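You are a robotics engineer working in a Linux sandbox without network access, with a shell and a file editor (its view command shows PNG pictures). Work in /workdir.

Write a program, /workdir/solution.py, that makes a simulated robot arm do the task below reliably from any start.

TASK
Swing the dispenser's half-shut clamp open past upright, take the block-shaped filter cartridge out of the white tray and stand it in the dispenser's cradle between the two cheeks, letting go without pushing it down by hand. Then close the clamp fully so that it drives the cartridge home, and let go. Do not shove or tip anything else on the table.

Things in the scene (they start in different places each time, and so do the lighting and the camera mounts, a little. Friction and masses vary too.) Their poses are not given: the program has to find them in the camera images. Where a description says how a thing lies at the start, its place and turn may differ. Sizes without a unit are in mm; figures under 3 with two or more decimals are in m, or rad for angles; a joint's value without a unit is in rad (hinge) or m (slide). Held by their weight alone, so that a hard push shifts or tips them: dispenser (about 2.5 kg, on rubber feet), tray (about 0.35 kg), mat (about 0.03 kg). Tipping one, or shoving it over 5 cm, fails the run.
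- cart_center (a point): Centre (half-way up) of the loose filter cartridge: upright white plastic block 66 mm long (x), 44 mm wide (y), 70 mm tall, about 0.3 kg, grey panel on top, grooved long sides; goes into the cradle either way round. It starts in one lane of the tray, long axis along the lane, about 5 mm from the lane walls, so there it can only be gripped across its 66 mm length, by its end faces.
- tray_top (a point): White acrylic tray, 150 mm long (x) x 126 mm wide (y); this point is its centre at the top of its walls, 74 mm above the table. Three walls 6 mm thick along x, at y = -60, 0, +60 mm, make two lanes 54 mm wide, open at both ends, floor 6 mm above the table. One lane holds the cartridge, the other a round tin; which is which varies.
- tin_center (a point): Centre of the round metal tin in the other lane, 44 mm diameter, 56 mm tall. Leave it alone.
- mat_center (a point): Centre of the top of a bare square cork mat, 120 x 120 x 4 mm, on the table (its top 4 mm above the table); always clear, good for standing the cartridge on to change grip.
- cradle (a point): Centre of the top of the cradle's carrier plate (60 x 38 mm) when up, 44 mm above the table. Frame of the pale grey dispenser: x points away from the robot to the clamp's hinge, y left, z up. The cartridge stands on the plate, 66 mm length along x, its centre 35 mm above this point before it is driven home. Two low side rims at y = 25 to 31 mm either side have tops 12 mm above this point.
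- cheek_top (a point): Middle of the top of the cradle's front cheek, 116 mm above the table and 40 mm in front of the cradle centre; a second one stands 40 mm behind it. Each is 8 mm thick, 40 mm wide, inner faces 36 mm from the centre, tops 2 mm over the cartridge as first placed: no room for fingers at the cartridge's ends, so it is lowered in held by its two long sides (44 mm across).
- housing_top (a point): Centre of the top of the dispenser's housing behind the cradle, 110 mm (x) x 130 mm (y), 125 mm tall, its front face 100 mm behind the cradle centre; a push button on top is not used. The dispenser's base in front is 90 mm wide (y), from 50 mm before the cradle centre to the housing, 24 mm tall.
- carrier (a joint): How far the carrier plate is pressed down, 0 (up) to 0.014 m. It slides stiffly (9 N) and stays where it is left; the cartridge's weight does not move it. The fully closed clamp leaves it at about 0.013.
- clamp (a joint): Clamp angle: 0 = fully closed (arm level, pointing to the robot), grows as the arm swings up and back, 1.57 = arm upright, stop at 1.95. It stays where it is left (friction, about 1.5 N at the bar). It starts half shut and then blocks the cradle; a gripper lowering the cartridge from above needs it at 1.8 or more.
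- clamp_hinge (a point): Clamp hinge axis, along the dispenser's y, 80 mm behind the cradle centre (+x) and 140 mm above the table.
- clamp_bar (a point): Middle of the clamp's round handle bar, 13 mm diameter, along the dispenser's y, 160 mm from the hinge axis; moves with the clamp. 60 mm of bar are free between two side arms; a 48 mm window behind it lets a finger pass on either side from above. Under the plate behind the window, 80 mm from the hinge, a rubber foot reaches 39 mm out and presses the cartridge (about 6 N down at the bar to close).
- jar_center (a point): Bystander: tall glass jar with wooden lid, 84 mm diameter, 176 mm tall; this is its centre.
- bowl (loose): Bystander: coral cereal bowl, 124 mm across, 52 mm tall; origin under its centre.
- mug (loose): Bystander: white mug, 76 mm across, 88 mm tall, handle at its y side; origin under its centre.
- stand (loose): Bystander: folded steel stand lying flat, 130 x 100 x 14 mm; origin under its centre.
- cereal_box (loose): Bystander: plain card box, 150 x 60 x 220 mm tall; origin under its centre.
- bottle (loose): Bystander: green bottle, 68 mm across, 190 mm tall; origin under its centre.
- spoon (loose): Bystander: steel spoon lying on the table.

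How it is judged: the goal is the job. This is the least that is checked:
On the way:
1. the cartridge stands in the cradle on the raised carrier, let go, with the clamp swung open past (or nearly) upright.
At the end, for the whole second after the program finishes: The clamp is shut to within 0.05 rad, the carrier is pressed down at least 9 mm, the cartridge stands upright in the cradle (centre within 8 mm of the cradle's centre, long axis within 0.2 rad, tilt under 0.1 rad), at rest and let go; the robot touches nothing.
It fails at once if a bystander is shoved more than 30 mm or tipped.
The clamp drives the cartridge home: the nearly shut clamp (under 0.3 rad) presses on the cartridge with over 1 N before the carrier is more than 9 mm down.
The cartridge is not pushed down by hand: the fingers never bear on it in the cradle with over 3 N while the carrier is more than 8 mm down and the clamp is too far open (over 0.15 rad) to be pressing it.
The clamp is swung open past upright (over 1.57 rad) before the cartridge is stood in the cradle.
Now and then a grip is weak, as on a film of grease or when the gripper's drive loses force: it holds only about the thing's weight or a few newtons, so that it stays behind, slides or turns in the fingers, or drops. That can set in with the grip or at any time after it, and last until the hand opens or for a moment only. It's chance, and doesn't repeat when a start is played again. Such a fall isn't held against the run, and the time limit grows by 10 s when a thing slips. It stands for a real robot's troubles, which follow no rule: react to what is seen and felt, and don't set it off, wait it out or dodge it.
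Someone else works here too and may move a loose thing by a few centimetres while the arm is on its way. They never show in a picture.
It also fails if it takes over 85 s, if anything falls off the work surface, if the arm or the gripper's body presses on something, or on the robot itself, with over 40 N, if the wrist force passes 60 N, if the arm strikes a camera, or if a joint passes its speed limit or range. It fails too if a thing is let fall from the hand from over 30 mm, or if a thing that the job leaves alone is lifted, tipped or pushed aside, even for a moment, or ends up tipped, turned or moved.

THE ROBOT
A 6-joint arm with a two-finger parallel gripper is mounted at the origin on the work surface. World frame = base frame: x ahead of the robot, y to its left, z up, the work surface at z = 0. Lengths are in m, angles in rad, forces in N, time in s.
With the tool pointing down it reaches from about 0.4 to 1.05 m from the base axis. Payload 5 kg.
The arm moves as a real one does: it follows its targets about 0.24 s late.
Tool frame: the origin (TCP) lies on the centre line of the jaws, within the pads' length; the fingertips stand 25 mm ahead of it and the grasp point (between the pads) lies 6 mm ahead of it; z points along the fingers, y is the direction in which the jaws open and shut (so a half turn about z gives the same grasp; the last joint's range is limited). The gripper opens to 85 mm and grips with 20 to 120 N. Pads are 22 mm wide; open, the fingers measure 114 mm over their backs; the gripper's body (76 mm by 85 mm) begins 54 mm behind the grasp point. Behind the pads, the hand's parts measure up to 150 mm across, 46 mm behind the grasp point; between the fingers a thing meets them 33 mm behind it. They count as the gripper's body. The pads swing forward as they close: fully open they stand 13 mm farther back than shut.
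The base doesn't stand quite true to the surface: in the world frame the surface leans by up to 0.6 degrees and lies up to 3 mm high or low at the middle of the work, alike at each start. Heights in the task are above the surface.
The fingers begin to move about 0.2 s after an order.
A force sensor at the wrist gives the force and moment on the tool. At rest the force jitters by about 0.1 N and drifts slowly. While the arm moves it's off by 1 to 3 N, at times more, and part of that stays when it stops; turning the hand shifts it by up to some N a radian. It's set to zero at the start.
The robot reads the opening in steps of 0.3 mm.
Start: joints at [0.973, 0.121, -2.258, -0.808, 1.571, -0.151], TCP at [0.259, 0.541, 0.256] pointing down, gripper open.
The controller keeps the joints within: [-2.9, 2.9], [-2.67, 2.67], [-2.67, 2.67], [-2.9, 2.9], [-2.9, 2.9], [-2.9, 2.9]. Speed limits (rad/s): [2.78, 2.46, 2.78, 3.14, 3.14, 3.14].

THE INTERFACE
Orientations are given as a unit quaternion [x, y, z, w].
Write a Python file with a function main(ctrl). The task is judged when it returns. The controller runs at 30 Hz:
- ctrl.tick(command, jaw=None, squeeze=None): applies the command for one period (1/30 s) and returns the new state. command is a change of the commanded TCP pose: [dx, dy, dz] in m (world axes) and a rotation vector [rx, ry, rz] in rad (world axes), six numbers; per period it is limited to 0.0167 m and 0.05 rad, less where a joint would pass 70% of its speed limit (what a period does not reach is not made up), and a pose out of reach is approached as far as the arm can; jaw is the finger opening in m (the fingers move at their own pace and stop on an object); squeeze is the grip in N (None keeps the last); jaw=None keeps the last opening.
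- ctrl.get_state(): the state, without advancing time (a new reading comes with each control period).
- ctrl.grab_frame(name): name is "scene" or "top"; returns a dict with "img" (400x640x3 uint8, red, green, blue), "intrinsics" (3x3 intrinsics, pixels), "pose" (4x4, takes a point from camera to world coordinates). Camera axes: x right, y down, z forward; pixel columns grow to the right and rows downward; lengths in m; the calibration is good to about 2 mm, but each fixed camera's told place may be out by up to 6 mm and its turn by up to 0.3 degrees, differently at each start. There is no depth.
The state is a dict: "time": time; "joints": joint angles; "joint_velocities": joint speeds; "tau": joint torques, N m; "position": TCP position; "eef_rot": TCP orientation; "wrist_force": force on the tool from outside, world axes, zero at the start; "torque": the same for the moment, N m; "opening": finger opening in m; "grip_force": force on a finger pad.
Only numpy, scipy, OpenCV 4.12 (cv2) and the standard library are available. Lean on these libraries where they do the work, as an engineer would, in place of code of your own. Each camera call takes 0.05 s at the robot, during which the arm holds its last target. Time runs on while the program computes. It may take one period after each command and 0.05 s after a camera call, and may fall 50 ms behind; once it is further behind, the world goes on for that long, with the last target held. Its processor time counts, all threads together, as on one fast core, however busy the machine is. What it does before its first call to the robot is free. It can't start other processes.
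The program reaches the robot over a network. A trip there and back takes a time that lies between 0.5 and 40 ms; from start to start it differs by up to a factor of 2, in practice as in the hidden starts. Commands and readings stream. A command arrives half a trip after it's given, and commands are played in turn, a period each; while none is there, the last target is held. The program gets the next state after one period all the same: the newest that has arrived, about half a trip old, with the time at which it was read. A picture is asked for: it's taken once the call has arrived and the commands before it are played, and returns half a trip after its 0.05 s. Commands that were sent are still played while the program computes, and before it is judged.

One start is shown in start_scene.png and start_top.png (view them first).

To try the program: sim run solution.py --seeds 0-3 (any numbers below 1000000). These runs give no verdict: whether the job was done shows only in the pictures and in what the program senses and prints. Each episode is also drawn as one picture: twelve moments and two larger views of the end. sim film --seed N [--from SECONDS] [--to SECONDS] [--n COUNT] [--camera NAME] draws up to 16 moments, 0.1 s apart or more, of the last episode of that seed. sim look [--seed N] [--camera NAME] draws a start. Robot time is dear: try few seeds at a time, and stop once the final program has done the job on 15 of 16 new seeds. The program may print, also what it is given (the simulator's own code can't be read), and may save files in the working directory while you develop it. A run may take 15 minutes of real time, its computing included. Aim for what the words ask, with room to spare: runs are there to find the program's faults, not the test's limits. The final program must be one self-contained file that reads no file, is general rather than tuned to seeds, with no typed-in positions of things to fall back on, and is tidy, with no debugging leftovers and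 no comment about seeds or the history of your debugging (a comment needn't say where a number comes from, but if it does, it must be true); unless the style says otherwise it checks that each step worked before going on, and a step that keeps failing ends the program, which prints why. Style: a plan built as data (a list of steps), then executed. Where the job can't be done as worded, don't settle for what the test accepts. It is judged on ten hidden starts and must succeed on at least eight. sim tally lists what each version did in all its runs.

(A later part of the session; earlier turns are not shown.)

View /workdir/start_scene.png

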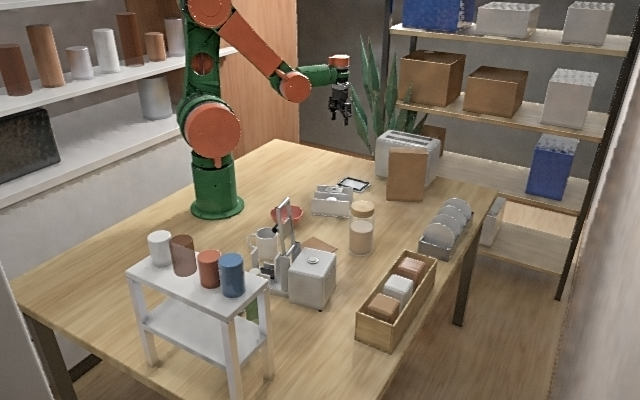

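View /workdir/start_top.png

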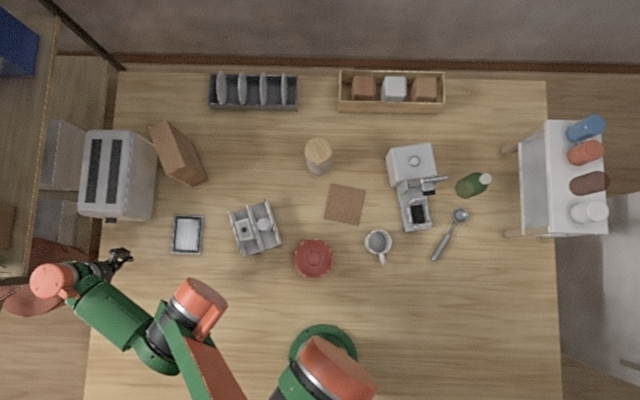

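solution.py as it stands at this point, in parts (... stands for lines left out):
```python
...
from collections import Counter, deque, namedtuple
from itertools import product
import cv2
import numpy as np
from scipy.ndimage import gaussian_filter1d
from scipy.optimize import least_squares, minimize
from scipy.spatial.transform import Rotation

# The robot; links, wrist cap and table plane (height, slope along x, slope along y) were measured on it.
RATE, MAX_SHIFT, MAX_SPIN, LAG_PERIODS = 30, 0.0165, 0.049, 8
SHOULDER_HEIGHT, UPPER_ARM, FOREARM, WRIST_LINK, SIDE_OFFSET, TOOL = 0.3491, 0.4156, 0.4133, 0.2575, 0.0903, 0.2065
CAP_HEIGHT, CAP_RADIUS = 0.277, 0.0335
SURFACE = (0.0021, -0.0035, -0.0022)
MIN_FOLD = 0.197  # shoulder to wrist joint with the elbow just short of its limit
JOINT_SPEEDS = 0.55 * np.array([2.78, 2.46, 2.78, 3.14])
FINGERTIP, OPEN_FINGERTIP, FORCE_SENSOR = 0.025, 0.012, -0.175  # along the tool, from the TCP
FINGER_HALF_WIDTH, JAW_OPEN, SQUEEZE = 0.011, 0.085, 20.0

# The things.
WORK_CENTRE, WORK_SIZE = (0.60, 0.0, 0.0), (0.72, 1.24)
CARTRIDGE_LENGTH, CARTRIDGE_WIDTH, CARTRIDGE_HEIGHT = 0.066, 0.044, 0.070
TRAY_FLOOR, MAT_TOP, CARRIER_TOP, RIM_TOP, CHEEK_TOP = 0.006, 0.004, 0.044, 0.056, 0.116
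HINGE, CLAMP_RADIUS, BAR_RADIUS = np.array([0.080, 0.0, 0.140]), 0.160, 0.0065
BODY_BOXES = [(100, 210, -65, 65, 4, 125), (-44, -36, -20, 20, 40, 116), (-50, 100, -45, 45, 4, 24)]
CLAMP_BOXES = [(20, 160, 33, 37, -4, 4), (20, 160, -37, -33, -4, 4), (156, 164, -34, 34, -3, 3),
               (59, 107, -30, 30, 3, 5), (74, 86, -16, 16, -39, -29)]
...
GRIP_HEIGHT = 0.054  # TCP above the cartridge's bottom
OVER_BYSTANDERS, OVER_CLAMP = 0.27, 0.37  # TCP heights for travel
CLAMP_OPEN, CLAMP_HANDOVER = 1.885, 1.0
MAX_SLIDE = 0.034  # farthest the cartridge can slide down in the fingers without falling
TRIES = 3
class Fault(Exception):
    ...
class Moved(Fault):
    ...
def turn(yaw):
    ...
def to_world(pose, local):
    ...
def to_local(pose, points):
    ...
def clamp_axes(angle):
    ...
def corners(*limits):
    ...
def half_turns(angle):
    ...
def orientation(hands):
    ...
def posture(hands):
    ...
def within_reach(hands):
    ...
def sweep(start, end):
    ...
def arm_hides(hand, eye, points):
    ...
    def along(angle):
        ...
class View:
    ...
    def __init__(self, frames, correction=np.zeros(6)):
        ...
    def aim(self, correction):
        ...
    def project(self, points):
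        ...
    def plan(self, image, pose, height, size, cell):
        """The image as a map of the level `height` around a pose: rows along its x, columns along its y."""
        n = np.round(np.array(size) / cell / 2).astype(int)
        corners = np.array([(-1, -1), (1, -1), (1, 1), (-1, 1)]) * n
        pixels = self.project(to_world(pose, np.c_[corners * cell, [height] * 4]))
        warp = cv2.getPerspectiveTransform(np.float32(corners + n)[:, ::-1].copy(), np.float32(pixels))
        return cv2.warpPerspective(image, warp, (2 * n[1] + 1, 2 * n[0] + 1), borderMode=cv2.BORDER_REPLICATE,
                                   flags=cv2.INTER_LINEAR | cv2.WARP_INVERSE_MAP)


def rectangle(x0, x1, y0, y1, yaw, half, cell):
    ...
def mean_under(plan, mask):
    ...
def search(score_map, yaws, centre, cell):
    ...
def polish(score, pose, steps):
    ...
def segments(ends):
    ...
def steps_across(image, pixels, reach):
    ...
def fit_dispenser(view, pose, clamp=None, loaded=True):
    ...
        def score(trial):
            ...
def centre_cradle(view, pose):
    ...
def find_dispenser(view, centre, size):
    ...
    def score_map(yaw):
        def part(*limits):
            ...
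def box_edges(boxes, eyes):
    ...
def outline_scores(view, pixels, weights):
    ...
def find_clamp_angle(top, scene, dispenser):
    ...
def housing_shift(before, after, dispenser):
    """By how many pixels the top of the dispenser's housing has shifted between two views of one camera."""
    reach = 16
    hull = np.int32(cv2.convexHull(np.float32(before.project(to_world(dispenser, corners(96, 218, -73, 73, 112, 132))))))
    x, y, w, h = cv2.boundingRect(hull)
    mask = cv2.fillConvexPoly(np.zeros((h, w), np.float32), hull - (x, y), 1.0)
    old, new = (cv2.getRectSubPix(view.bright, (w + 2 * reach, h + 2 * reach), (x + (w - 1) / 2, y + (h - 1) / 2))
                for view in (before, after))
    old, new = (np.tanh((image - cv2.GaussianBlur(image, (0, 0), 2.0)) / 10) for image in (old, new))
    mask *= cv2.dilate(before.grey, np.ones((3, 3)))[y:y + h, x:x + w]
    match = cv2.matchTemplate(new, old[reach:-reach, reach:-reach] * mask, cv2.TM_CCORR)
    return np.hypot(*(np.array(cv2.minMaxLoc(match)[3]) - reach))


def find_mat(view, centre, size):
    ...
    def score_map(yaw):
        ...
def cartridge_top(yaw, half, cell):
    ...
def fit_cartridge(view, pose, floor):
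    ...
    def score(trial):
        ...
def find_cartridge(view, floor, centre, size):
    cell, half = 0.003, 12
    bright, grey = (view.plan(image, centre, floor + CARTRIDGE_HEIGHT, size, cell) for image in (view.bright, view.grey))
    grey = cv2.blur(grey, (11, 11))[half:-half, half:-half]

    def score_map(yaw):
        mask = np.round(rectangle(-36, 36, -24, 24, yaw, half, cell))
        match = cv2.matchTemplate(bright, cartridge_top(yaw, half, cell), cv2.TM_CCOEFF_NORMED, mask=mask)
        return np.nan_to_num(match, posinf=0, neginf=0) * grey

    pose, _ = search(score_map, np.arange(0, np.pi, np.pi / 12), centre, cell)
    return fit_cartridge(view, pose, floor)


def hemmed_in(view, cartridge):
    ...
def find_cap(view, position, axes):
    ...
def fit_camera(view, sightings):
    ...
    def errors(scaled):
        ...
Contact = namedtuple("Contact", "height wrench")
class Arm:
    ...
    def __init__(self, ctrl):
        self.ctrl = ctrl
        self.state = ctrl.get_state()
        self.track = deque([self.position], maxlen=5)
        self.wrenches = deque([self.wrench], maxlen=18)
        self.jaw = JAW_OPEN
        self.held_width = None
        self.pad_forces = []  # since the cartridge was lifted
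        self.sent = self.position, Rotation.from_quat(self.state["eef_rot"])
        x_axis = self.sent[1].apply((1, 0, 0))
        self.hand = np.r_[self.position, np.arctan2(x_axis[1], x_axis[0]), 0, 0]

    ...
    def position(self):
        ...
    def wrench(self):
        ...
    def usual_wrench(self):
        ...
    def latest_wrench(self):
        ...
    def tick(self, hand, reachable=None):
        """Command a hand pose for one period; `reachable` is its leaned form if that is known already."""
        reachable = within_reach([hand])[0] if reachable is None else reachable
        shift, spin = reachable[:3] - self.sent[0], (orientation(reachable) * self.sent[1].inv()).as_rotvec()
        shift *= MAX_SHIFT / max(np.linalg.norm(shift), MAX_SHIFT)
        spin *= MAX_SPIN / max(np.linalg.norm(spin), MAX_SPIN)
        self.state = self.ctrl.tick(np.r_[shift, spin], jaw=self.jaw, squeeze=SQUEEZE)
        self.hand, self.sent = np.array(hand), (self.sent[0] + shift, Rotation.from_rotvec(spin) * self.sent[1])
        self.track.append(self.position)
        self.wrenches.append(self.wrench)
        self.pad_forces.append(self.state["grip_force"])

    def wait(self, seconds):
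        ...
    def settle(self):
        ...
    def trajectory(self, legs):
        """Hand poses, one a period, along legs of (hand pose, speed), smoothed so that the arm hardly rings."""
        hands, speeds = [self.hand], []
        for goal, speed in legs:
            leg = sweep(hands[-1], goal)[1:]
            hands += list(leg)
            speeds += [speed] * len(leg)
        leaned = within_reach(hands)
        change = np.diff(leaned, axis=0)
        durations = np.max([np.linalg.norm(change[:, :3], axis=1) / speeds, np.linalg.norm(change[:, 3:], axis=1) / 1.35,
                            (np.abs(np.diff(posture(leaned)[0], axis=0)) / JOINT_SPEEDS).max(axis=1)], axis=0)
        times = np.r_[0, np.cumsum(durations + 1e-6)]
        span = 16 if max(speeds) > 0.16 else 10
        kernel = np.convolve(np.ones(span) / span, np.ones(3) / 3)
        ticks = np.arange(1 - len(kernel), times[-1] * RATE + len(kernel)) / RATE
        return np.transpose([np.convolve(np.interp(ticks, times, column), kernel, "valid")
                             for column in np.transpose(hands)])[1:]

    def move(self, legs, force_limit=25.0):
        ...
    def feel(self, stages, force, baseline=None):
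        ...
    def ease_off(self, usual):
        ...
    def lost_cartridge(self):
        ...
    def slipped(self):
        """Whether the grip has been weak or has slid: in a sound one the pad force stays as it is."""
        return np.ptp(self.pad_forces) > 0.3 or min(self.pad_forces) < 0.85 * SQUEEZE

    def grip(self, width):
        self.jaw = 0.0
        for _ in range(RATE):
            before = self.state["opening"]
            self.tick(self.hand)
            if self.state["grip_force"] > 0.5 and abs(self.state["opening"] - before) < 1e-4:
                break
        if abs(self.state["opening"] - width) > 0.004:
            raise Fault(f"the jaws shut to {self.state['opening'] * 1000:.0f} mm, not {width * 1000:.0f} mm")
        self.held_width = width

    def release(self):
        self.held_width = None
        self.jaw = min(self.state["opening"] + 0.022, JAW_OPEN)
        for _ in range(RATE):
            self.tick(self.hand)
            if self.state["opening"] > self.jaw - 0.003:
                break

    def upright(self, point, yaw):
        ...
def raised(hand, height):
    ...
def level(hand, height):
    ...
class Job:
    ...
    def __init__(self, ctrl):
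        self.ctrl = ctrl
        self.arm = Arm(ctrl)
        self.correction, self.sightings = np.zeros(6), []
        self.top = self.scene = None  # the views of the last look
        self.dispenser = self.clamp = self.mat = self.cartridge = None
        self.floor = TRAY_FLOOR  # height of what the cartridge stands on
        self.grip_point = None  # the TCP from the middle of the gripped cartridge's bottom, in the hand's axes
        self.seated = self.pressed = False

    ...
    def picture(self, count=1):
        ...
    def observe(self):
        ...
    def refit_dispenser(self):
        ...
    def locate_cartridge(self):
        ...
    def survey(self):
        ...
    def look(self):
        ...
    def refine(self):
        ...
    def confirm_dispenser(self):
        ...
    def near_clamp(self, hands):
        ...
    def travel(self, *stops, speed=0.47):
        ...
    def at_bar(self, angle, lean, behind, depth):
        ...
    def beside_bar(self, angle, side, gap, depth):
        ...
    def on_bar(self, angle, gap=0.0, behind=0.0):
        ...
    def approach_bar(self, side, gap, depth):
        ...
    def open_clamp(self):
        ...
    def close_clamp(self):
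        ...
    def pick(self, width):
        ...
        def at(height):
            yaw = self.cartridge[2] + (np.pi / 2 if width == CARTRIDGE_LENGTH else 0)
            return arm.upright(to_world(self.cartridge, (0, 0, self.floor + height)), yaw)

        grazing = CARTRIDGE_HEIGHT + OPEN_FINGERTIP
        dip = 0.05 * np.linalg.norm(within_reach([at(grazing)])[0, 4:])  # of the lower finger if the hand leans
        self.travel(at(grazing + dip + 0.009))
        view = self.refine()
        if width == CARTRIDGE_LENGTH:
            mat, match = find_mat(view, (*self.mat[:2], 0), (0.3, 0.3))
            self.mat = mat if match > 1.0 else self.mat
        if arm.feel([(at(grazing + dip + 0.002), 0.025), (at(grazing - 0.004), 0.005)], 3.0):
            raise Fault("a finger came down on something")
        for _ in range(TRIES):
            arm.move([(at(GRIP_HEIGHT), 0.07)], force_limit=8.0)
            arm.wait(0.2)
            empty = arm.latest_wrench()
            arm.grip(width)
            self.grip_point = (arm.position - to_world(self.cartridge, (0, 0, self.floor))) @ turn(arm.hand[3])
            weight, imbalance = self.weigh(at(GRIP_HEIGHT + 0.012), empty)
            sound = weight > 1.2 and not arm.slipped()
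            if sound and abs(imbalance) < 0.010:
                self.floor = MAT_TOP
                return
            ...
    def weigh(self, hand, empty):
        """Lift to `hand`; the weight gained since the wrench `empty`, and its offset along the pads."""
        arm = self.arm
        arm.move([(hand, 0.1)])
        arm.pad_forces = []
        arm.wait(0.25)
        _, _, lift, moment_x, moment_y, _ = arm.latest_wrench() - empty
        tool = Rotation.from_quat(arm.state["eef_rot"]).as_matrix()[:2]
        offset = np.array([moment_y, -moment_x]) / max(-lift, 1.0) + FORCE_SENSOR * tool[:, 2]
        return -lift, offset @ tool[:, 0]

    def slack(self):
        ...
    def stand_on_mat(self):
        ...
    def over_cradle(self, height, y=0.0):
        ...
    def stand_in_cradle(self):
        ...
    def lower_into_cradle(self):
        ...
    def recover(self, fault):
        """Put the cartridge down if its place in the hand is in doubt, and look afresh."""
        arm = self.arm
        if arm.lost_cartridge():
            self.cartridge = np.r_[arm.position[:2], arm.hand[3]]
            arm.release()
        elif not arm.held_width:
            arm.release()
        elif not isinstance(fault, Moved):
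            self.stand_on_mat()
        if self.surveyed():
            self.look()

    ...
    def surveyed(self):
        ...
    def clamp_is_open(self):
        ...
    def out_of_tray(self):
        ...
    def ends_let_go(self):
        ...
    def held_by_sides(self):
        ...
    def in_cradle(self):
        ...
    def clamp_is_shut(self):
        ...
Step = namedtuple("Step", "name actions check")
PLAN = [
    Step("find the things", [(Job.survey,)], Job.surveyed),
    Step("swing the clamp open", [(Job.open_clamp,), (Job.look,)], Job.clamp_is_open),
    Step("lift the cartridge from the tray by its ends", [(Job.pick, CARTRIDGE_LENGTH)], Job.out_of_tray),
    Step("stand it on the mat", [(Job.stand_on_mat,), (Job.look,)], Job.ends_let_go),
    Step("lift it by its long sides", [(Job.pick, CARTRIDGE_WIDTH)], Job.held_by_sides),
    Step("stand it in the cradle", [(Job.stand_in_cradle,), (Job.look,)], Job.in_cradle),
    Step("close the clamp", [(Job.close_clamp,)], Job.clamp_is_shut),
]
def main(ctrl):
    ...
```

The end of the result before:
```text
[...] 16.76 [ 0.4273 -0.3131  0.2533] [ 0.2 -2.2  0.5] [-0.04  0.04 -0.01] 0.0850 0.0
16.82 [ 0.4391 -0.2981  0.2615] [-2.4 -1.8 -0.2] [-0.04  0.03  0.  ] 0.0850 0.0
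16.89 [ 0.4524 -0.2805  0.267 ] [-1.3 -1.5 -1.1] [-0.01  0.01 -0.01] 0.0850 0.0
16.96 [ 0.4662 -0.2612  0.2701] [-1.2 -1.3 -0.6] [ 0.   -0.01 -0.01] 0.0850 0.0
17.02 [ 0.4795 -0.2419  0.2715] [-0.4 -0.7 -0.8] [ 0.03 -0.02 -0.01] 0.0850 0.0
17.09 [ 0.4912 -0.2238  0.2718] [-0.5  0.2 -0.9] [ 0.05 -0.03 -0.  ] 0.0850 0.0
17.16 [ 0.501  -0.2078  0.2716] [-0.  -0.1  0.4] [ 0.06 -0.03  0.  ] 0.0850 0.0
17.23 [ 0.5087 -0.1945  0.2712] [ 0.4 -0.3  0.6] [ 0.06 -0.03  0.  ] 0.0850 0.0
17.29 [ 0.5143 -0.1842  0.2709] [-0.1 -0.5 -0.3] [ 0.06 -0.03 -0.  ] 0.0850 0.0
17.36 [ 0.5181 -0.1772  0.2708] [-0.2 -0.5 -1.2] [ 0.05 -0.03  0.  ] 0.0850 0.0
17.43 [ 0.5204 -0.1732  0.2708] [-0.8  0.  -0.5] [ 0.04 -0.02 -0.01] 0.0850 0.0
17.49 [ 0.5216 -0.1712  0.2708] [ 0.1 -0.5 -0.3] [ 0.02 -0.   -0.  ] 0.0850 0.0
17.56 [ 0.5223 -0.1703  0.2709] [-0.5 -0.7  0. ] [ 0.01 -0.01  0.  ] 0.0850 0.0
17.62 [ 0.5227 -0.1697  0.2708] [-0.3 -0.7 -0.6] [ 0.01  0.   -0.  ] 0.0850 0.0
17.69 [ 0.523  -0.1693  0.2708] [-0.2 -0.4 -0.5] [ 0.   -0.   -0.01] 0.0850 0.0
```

```bash
cd /workdir && cat > gf2.py <<'E'
import pickle,glob,sys,numpy as np
for fn in sorted(glob.glob('data/r*'))[int(sys.argv[1]):]:
    L,F,E=pickle.load(open(fn,'rb'));g=np.array([l['grip_force'] for l in L]);o=np.array([l['opening'] for l in L]);z=np.array([l['position'][2] for l in L]);t=np.array([l['time'] for l in L])
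    h=(g>5)&(o>.03);st=np.flatnonzero(h[1:]&~h[:-1])+1;en=np.flatnonzero(~h[1:]&h[:-1])
    for a,b in zip(st,en):
        if b-a<25: continue
        out=[]
        for d in (.001,.0015,.002,.003):
            i=a+np.argmax(z[a:b]>z[a+1]+d); out.append(np.ptp(g[i:i+16]))
        print(fn[-9:-4],'%.1f w%.0f r%.2f'%(t[a],o[i]*1000,np.hypot(*L[a]['position'][:2])),np.round(out,2))
E
python3 gf2.py -22
```

```text
16877 23.1 w66 r0.50 [0. 0. 0. 0.]
16877 40.5 w44 r0.55 [0.  0.  0.1 0.1]
16880 18.7 w66 r0.61 [0. 0. 0. 0.]
16880 35.9 w44 r0.52 [0.01 0.01 0.01 0.01]
16882 15.3 w66 r0.63 [0. 0. 0. 0.]
16882 32.2 w44 r0.52 [0. 0. 0. 0.]
16879 17.4 w66 r0.66 [1.9  1.13 0.32 0.26]
16879 33.0 w44 r0.48 [0. 0. 0. 0.]
21312 17.6 w66 r0.59 [0. 0. 0. 0.]
21312 42.1 w44 r0.57 [0.01 0.01 0.01 0.01]
21312 66.2 w44 r0.57 [0.01 0.01 0.01 0.01]
21648 15.8 w66 r0.64 [0.01 0.   0.   0.  ]
21648 32.8 w44 r0.53 [0. 0. 0. 0.]
27757 16.0 w66 r0.50 [0. 0. 0. 0.]
27757 34.3 w44 r0.59 [3.62 3.62 3.75 3.88]
27757 57.9 w44 r0.58 [0. 0. 0. 0.]
27750 17.5 w66 r0.59 [0. 0. 0. 0.]
27750 35.4 w44 r0.57 [0. 0. 0. 0.]
27748 23.1 w66 r0.50 [0.04 0.16 0.16 0.48]
27748 39.8 w44 r0.55 [0. 0. 0. 0.]
27752 17.8 w66 r0.51 [0. 0. 0. 0.]
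27752 36.1 w44 r0.55 [0. 0. 0. 0.]
_2530 13.9 w66 r0.62 [0.01 0.01 0.01 0.01]
_2530 29.6 w44 r0.58 [0.01 0.01 0.01 0.01]
_2525 14.6 w66 r0.64 [0.01 0.01 0.01 0.01]
_2525 29.8 w44 r0.54 [0.01 0.01 0.01 0.01]
_2521 16.5 w66 r0.58 [0.01 0.01 0.01 0.01]
_2521 31.7 w44 r0.58 [0.01 0.01 0.01 0.  ]
_8431 16.3 w67 r0.44 [0.01 0.01 0.01 0.01]
_8431 31.8 w44 r0.59 [0.01 0.01 0.01 0.01]
_8434 14.9 w66 r0.68 [0.01 0.01 0.01 0.01]
_8434 30.4 w44 r0.48 [0.01 0.01 0.01 0.01]
_8433 13.7 w66 r0.52 [0.01 0.01 0.01 0.01]
_8433 29.2 w44 r0.61 [0.01 0.01 0.01 0.01]
_8430 13.9 w66 r0.63 [0.01 0.01 0.01 0.01]
_8430 29.7 w44 r0.48 [2.59 2.59 2.59 2.59]
13722 16.2 w66 r0.47 [0.01 0.01 0.01 0.01]
13722 31.6 w44 r0.52 [0.01 0.01 0.01 0.01]
13725 15.3 w66 r0.64 [0.01 0.01 0.01 0.01]
13725 30.5 w44 r0.55 [0.01 0.01 0.01 0.01]
14001 14.2 w66 r0.53 [0.5  0.72 0.9  0.9 ]
14001 23.3 w66 r0.53 [0.01 0.01 0.01 0.01]
14001 38.7 w44 r0.56 [0.01 0.01 0.01 0.  ]
14436 20.5 w66 r0.47 [0.01 0.01 0.01 0.01]
14436 35.5 w44 r0.49 [0.01 0.01 0.01 0.01]
```

```bash
cd /workdir && cp solution.py v10.py && python3 - <<'E'
s=open('solution.py').read()
def rep(a,b):
    global s
    assert s.count(a)==1,a
    s=s.replace(a,b)
rep('''        self.held_width = None
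        self.pad_forces = []  # since the cartridge was lifted
''','''        self.held_width = self.grip_level = None
        self.pad_forces = []  # since the cartridge left the ground
''')
rep('''        self.pad_forces.append(self.state["grip_force"])
''','''        if self.held_width and (self.pad_forces or self.position[2] > self.grip_level + 0.001):
            self.pad_forces.append(self.state["grip_force"])
''')
rep('''        return np.ptp(self.pad_forces) > 0.3 or min(self.pad_forces) < 0.85 * SQUEEZE''',
'''        return not self.pad_forces or np.ptp(self.pad_forces) > 0.2 or min(self.pad_forces) < 0.85 * SQUEEZE''')
rep('''        if abs(self.state["opening"] - width) > 0.004:
            raise Fault(f"the jaws shut to {self.state['opening'] * 1000:.0f} mm, not {width * 1000:.0f} mm")
        self.held_width = width
''','''        opening = self.state["opening"]
        if abs(opening - width) > 0.004:
            self.release()
            raise Fault(f"the jaws shut to {opening * 1000:.0f} mm, not {width * 1000:.0f} mm")
        self.held_width, self.grip_level, self.pad_forces = width, self.position[2], []
''')
rep('''        arm.pad_forces = []
        arm.wait(0.25)''','''        arm.wait(0.25)''')
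rep('''        elif not arm.held_width:
            arm.release()
        elif not isinstance(fault, Moved):''','''        elif arm.held_width and not isinstance(fault, Moved):''')
rep('''# height of what the cartridge stands on''','''# height of what the cartridge stands on; None while it is carried''')
rep('''                self.floor = MAT_TOP
                return''','''                self.floor = None
                return''')
rep('''        corners = np.array([(-1, -1), (1, -1), (1, 1), (-1, 1)]) * n
        pixels = self.project(to_world(pose, np.c_[corners * cell, [height] * 4]))
        warp = cv2.getPerspectiveTransform(np.float32(corners + n)''','''        border = np.array([(-1, -1), (1, -1), (1, 1), (-1, 1)]) * n
        pixels = self.project(to_world(pose, np.c_[border * cell, [height] * 4]))
        warp = cv2.getPerspectiveTransform(np.float32(border + n)''')
rep('''    hull = np.int32(cv2.convexHull(np.float32(before.project(to_world(dispenser, corners(96, 218, -73, 73, 112, 132))))))
''','''    outline = before.project(to_world(dispenser, corners(96, 218, -73, 73, 112, 132)))
    hull = np.int32(cv2.convexHull(np.float32(outline)))
''')
rep('''    cell, half = 0.003, 12
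    bright, grey = (view.plan(image, centre, floor + CARTRIDGE_HEIGHT, size, cell) for image in (view.bright, view.grey))
''','''    """Pose and match of the likeliest cartridge standing at the height `floor` in the area around `centre`."""
    cell, half, height = 0.003, 12, floor + CARTRIDGE_HEIGHT
    bright, grey = (view.plan(image, centre, height, size, cell) for image in (view.bright, view.grey))
''')
rep('''        durations = np.max([np.linalg.norm(change[:, :3], axis=1) / speeds, np.linalg.norm(change[:, 3:], axis=1) / 1.35,
''','''        durations = np.max([np.linalg.norm(change[:, :3], axis=1) / speeds,
                            np.linalg.norm(change[:, 3:], axis=1) / TURN_SPEED,
''')
rep('''JOINT_SPEEDS = 0.55 * np.array([2.78, 2.46, 2.78, 3.14])
''','''JOINT_SPEEDS, TURN_SPEED = 0.55 * np.array([2.78, 2.46, 2.78, 3.14]), 1.35
''')
open('solution.py','w').write(s)
E
awk 'length>120{print FILENAME": "FNR}' solution.py; python3 -m pyflakes solution.py 2>&1 | head; for n in $(grep -oE '\b[A-Z][A-Z_]{2,}\b' solution.py | sort -u); do c=$(grep -cw $n solution.py); [ $c -lt 2 ] && echo unused $n; done; sim run solution.py --seeds 100-107
```

```text
unused INTER_LINEAR
unused TM_CCORR
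unused WARP_INVERSE_MAP
seed 100: ran (57.8 s, 1.18 s of it while the program computed)
  peaks (forces smoothed over 0.04 s; joint_speed as a share of its limit): {'wrist_N': 15.63, 'joint_speed': 0.6}
  printed:
      0.0 s: find the things
      0.0 s: swing the clamp open
      9.2 s: lift the cartridge from the tray by its ends
     15.8 s: stand it on the mat
     23.9 s: lift it by its long sides
     31.0 s: stand it in the cradle
     43.7 s: close the clamp
     56.5 s: done
seed 101: ran (59.58 s, 1.11 s of it while the program computed)
  peaks (forces smoothed over 0.04 s; joint_speed as a share of its limit): {'wrist_N': 14.88, 'joint_speed': 0.53}
  printed:
      0.0 s: find the things
      0.0 s: swing the clamp open
      8.4 s: lift the cartridge from the tray by its ends
             the grip is weak, gripping anew
     17.9 s: stand it on the mat
     26.0 s: lift it by its long sides
     33.0 s: stand it in the cradle
     45.8 s: close the clamp
     58.3 s: done
seed 102: stopped at 105.01 s: out of time (105.01 s, 1.58 s of it while the program computed)
  peaks (forces smoothed over 0.04 s; joint_speed as a share of its limit): {'wrist_N': 45.67, 'joint_speed': 0.52}; upsets: ['dispenser was moved 26 mm at 26.4 s']
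  printed:
      0.0 s: find the things
      0.0 s: swing the clamp open
      8.8 s: lift the cartridge from the tray by its ends
     15.7 s: stand it on the mat
             the cartridge slipped out of the fingers
     18.4 s: lift the cartridge from the tray by its ends
     24.4 s: stand it on the mat
     33.4 s: lift it by its long sides
     42.6 s: stand it in the cradle
             the cartridge keeps catching on the cradle
     64.1 s: lift it by its long sides
     71.9 s: stand it in the cradle
             the cartridge keeps catching on the cradle
     92.8 s: lift it by its long sides
    100.8 s: stand it in the cradle
seed 103: ran (63.29 s, 1.37 s of it while the program computed)
  peaks (forces smoothed over 0.04 s; joint_speed as a share of its limit): {'wrist_N': 15.22, 'joint_speed': 0.55}; upsets: ['dispenser was moved 18 mm at 2.9 s']
  printed:
      0.0 s: find the things
      0.0 s: swing the clamp open
             the dispenser has been moved
      5.5 s: swing the clamp open
     14.0 s: lift the cartridge from the tray by its ends
     20.7 s: stand it on the mat
     29.1 s: lift it by its long sides
     36.3 s: stand it in the cradle
     49.1 s: close the clamp
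     62.0 s: done
seed 104: ran (60.44 s, 1.12 s of it while the program computed)
  peaks (forces smoothed over 0.04 s; joint_speed as a share of its limit): {'wrist_N': 15.22, 'joint_speed': 0.61}
  printed:
      0.0 s: find the things
      0.0 s: swing the clamp open
     10.4 s: lift the cartridge from the tray by its ends
     17.3 s: stand it on the mat
     26.0 s: lift it by its long sides
     33.6 s: stand it in the cradle
     46.4 s: close the clamp
     59.1 s: done
seed 105: stopped at 85.00 s: out of time (85.0 s, 1.54 s of it while the program computed)
  peaks (forces smoothed over 0.04 s; joint_speed as a share of its limit): {'wrist_N': 42.58, 'joint_speed': 0.57}; upsets: ['dispenser was moved 29 mm at 47.7 s']
  printed:
      0.0 s: find the things
      0.0 s: swing the clamp open
      9.4 s: lift the cartridge from the tray by its ends
     16.2 s: stand it on the mat
     23.7 s: lift it by its long sides
             the cartridge was gripped off its middle
     36.7 s: lift it by its long sides
     44.5 s: stand it in the cradle
             the dispenser has been moved
     50.8 s: stand it in the cradle
             the cartridge keeps catching on the cradle
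     72.7 s: lift it by its long sides
     80.3 s: stand it in the cradle
seed 106: ran (61.93 s, 1.61 s of it while the program computed)
  peaks (forces smoothed over 0.04 s; joint_speed as a share of its limit): {'wrist_N': 42.47, 'joint_speed': 0.56}
  printed:
      0.0 s: find the things
      0.0 s: swing the clamp open
      8.8 s: lift the cartridge from the tray by its ends
     15.8 s: stand it on the mat
     24.4 s: lift it by its long sides
             the cartridge was gripped off its middle
     36.9 s: lift it by its long sides
             the cartridge was gripped off its middle
     48.6 s: lift it by its long sides
             the cartridge was gripped off its middle
    Stopped: could not lift it by its long sides in 3 tries: the cartridge was gripped off its middle.
seed 107: ran (2.82 s, 1.04 s of it while the program computed)
  peaks (forces smoothed over 0.04 s; joint_speed as a share of its limit): {'wrist_N': 0.04, 'joint_speed': 0.0}
  printed:
      0.0 s: find the things
             no upright cartridge is to be seen
      0.0 s: find the things
             no upright cartridge is to be seen
      0.0 s: find the things
             no upright cartridge is to be seen
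    Stopped: could not find the things in 3 tries: no upright cartridge is to be seen.
seed 100 drawn, picture: /workdir/pics/film_54_100.png
seed 101 drawn, picture: /workdir/pics/film_54_101.png
seed 102 drawn, picture: /workdir/pics/film_54_102.png
seed 103 drawn, picture: /workdir/pics/film_54_103.png
seed 104 drawn, picture: /workdir/pics/film_54_104.png
seed 105 drawn, picture: /workdir/pics/film_54_105.png
seed 106 drawn, picture: /workdir/pics/film_54_106.png
8 run
```

View /workdir/pics/film_54_102.png

View /workdir/pics/film_54_105.png

View /workdir/pics/film_54_106.png

```bash
cd /workdir && sim look --seed 107 --camera top; cat cap.py
```

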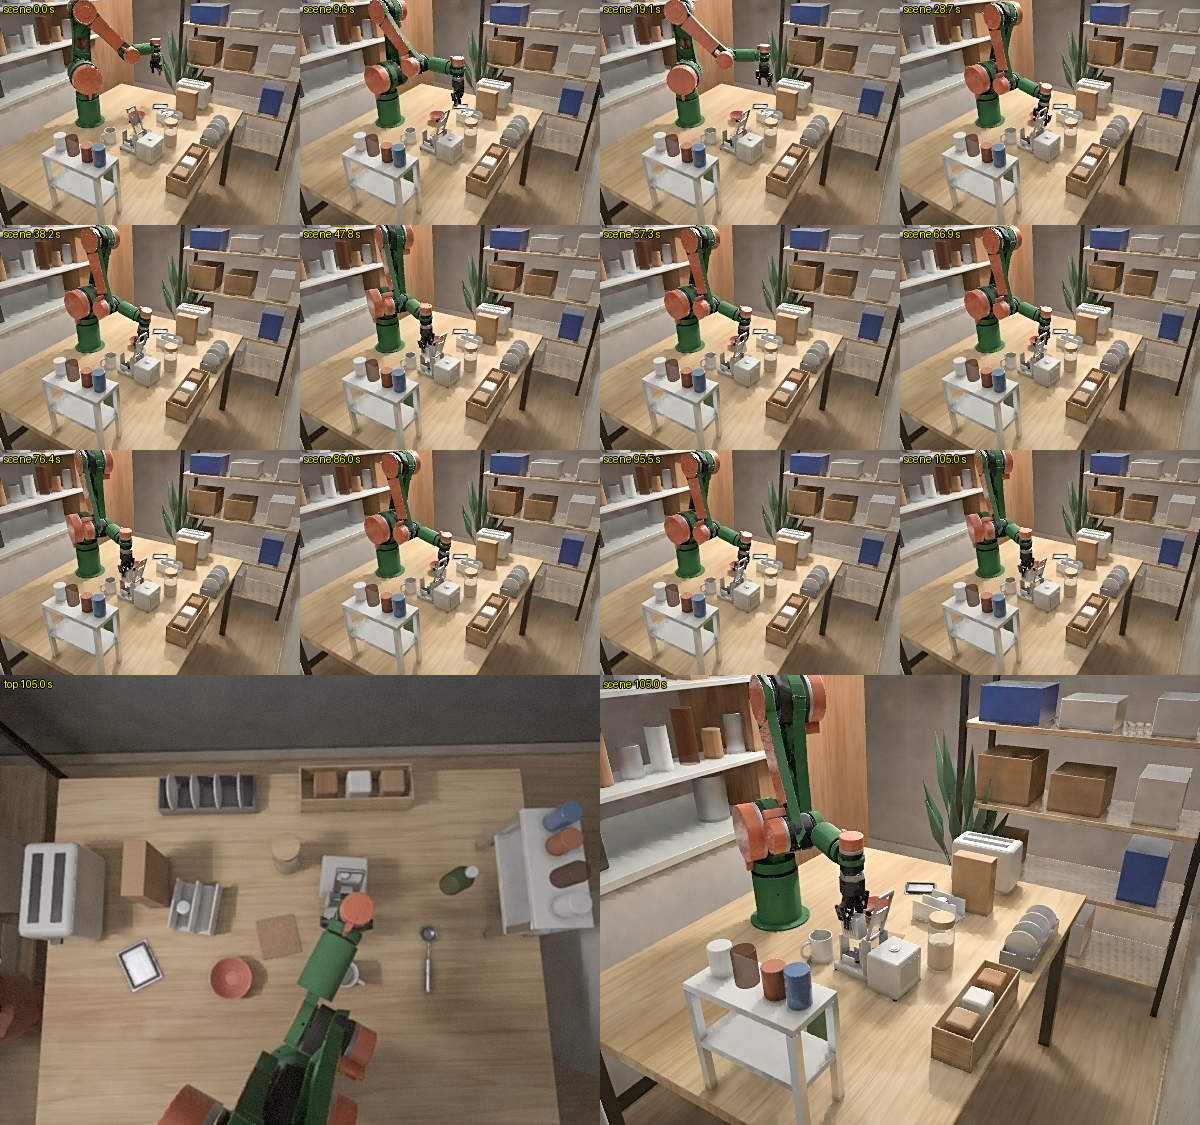

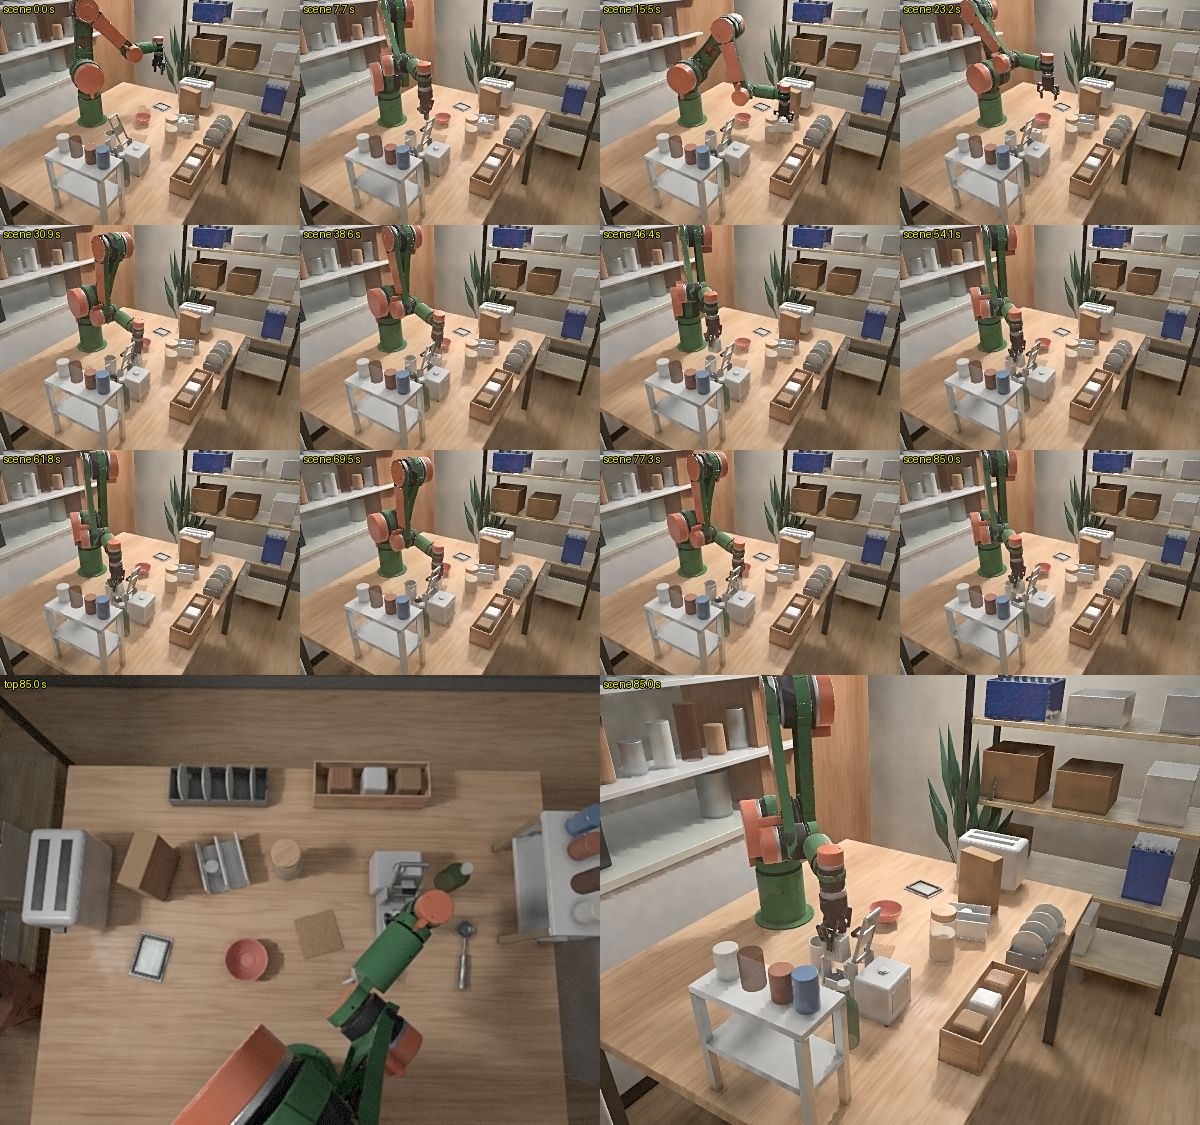

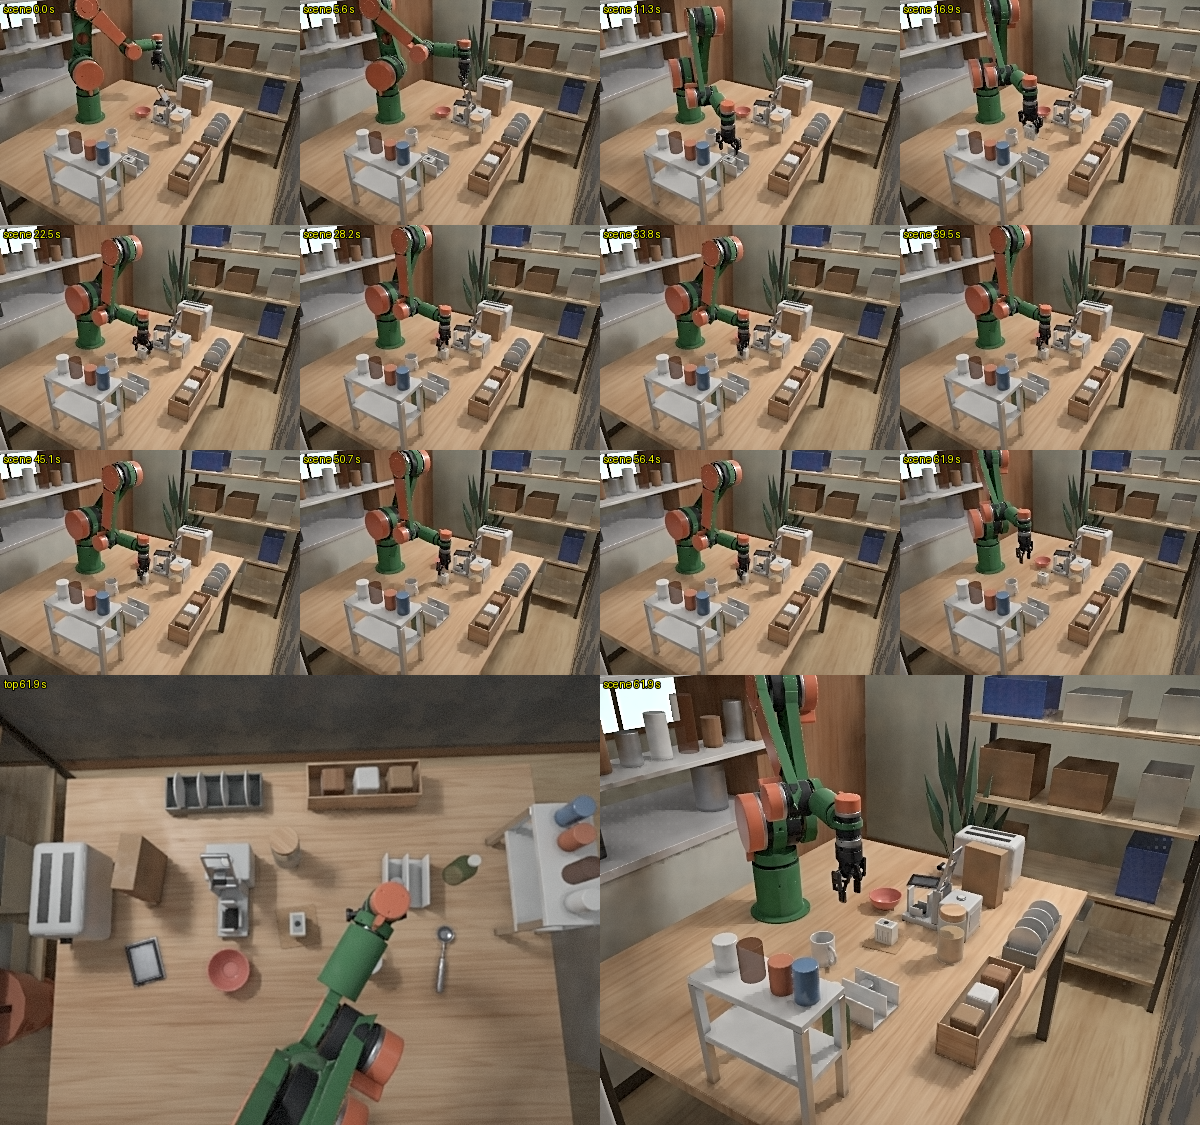

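```text
picture: /workdir/pics/look_1.png
import numpy as np, pickle, time, os
def main(ctrl):
    s=ctrl.get_state()
    d={'state':s}
    for n in ('top','scene'):
        d[n]=[ctrl.grab_frame(n) for _ in range(4)]
    k=len(os.listdir('data'))
    pickle.dump(d,open(f'data/c{int(time.time()*1000)}_{os.getpid()}.pkl','wb'))
    np.set_printoptions(precision=4,suppress=True)
    print(s, ctrl.get_state()['time'])
    for n in ('top','scene'): print(d[n][0]['intrinsics'],d[n][0]['pose'], d[n][0].keys())
```

```bash
cd /workdir && cat solution.py rec.py > dev.py; sim run dev.py --seeds 102,105,106,107
```

View /workdir/pics/look_1.png

```text
seed 102: stopped at 41.65 s: the arm or the gripper's body pressed on something with over 40 N (gripper body on cartridge_c0) (41.65 s, 1.04 s of it while the program computed)
  peaks (forces smoothed over 0.04 s; joint_speed as a share of its limit): {'wrist_N': 37.27, 'joint_speed': 0.51}; upsets: ['dispenser was moved 26 mm at 17.8 s']
  printed:
    data/r1799224771614_6719.pkl
      0.0 s: find the things
        0.0 disp [ 0.459  -0.1391 -0.0884] clamp 1.18 cart [ 0.512   0.2669 -0.1442] 0.006 n 0
      0.0 s: swing the clamp open
        8.8 disp [ 0.4534 -0.1419 -0.0819] clamp 1.87 cart [0.5065 0.2628 2.9945] 0.006 n 2
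      8.8 s: lift the cartridge from the tray by its ends
        grip [ 0.6 -0.7 55.6] w 2.8 imb -1.6 False
     15.8 s: stand it on the mat
        feel 16.6 [-9.37  1.56 32.26  0.28  2.52 -0.02] at 20.5
        22.9 disp [ 0.4284 -0.1346 -0.086 ] clamp 1.84 cart [ 0.4129  0.0442 -0.0787] 0.004 n 4
     22.9 s: lift it by its long sides
        grip [ 0.7  0.3 55.1] w 2.9 imb -6.2 False
     32.1 s: stand it in the cradle
        feel 82.8 [-3.32  1.42  5.68  0.2   0.58 -0.01] at 37.6
        SLIPPED
        feel 78.1 [-22.8    6.09  35.89   1.07   4.     0.06] at 39.0
        SLIPPED
        feel 74.3 [-26.77   6.67  34.98   1.18   4.58   0.06] at 40.4
        SLIPPED
seed 105: ran (79.68 s, 1.82 s of it while the program computed)
  peaks (forces smoothed over 0.04 s; joint_speed as a share of its limit): {'wrist_N': 44.08, 'joint_speed': 0.57}; upsets: ['dispenser was moved 29 mm at 35.7 s']
  printed:
    data/r1799224771725_6721.pkl
      0.0 s: find the things
        0.0 disp [ 0.4141 -0.2824  0.0052] clamp 1.14 cart [0.6314 0.2091 0.2651] 0.006 n 1
      0.0 s: swing the clamp open
        9.4 disp [ 0.4177 -0.2863  0.0871] clamp 1.87 cart [0.6338 0.2071 0.2669] 0.006 n 3
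      9.4 s: lift the cartridge from the tray by its ends
        grip [-0.2  0.9 55.6] w 2.9 imb 2.2 False
     16.3 s: stand it on the mat
        feel 15.5 [-3.69  2.16 26.95  0.38  0.76 -0.01] at 21.4
        23.8 disp [ 0.4178 -0.2861  0.0018] clamp 1.85 cart [ 0.4249 -0.0583  0.0909] 0.004 n 5
     23.8 s: lift it by its long sides
        grip [ 1.  -0.  55.4] w 2.5 imb -8.3 False
     32.5 s: stand it in the cradle
             the dispenser has been moved
        38.8 disp [ 0.4405 -0.2668  0.0044] clamp 1.88 cart [ 0.4254 -0.0583  0.0895] None n 8
     38.8 s: stand it in the cradle
        feel 84.8 [-10.25  -6.77  18.92  -1.23   1.82  -0.1 ] at 44.1
        SLIPPED
        feel 82.8 [-24.55   7.81  42.05   1.77   3.94   0.26] at 45.6
        SLIPPED
        feel 79.8 [-28.51   9.13  42.91   2.04   4.72   0.33] at 47.0
        SLIPPED
        feel 57.7 [21.57 -6.59 28.44 -1.33 -3.27  0.19] at 48.9
        SLIPPED
        feel 58.7 [-3.99  2.45  0.65  0.49  0.77  0.08] at 49.7
        SLIPPED
             the cartridge keeps catching on the cradle
        SLIPPED
        feel 12.8 [ 3.79 -0.65 13.28 -0.34 -0.39  0.08] at 58.2
        60.6 disp [ 0.4397 -0.2663 -0.0013] clamp 1.87 cart [ 0.4279 -0.0597 -0.019 ] 0.004 n 10
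     60.6 s: lift it by its long sides
        grip [ 0.7  0.1 54.6] w 2.8 imb -5.3 False
     68.3 s: stand it in the cradle
             the cartridge slipped out of the fingers
        71.1 disp [ 0.4394 -0.2663  0.0029] clamp 1.87 cart [ 0.4375 -0.0502  0.1133] 0.004 n 12
     71.1 s: lift it by its long sides
        grip [ 0.9 -0.  54.7] w 2.5 imb -8.9 False
    Stopped: could not stand it in the cradle in 3 tries: its result did not show in the pictures.
seed 106: ran (64.95 s, 1.86 s of it while the program computed)
  peaks (forces smoothed over 0.04 s; joint_speed as a share of its limit): {'wrist_N': 22.96, 'joint_speed': 0.56}
  printed:
    data/r1799224771648_6720.pkl
      0.0 s: find the things
        0.0 disp [0.4685 0.2055 0.002 ] clamp 0.94 cart [ 0.5662 -0.3451 -0.0077] 0.006 n 1
      0.0 s: swing the clamp open
        8.8 disp [0.4715 0.2076 0.0045] clamp 1.83 cart [ 0.5697 -0.345  -0.0079] 0.006 n 3
      8.8 s: lift the cartridge from the tray by its ends
        grip [ 0.  -0.6 55.6] w 1.3 imb 5.0 True
        feel 14.4 [ 1.55 -0.19  4.77 -0.09 -0.27  0.01] at 16.1
             the grip is weak, gripping anew
        grip [ 0.2 -0.3 54.7] w 2.7 imb -2.6 False
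     18.4 s: stand it on the mat
        feel 12.1 [ 2.43  0.13  7.09 -0.02 -0.4   0.  ] at 24.5
        27.1 disp [0.4717 0.2073 0.0041] clamp 1.83 cart [0.4467 0.0115 0.0025] 0.004 n 5
     27.1 s: lift it by its long sides
        grip [ 0.6  0.2 53.4] w 2.0 imb -20.2 False
        feel 0.5 [-4.83  0.55 16.46  0.34  0.95  0.03] at 37.0
             the cartridge was gripped off its middle
        39.6 disp [0.4717 0.2073 0.007 ] clamp 1.83 cart [0.447  0.0116 0.0014] 0.004 n 7
     39.6 s: lift it by its long sides
        grip [ 0.6  0.2 53.4] w 1.9 imb -23.9 False
        feel 0.5 [-5.6  -0.62 17.27 -0.04  1.05  0.02] at 48.8
             the cartridge was gripped off its middle
        51.4 disp [0.4717 0.2073 0.0055] clamp 1.83 cart [0.4472 0.0116 0.0007] 0.004 n 9
     51.4 s: lift it by its long sides
        grip [ 0.6  0.2 53.4] w 2.2 imb -17.9 False
        feel 0.4 [-5.13  0.87 16.03  0.34  0.99  0.03] at 60.6
             the cartridge was gripped off its middle
        63.2 disp [0.4716 0.2074 0.0043] clamp 1.83 cart [ 0.4471  0.0116 -0.002 ] 0.004 n 11
    Stopped: could not lift it by its long sides in 3 tries: the cartridge was gripped off its middle.
seed 107: ran (2.95 s, 1.18 s of it while the program computed)
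  peaks (forces smoothed over 0.04 s; joint_speed as a share of its limit): {'wrist_N': 0.04, 'joint_speed': 0.0}
  printed:
    data/r1799224771821_6726.pkl
      0.0 s: find the things
             no upright cartridge is to be seen
      0.0 s: find the things
             no upright cartridge is to be seen
      0.0 s: find the things
             no upright cartridge is to be seen
    Stopped: could not find the things in 3 tries: no upright cartridge is to be seen.
seed 102 drawn, picture: /workdir/pics/film_58_102.png
seed 105 drawn, picture: /workdir/pics/film_58_105.png
seed 106 drawn, picture: /workdir/pics/film_58_106.png
4 run
```

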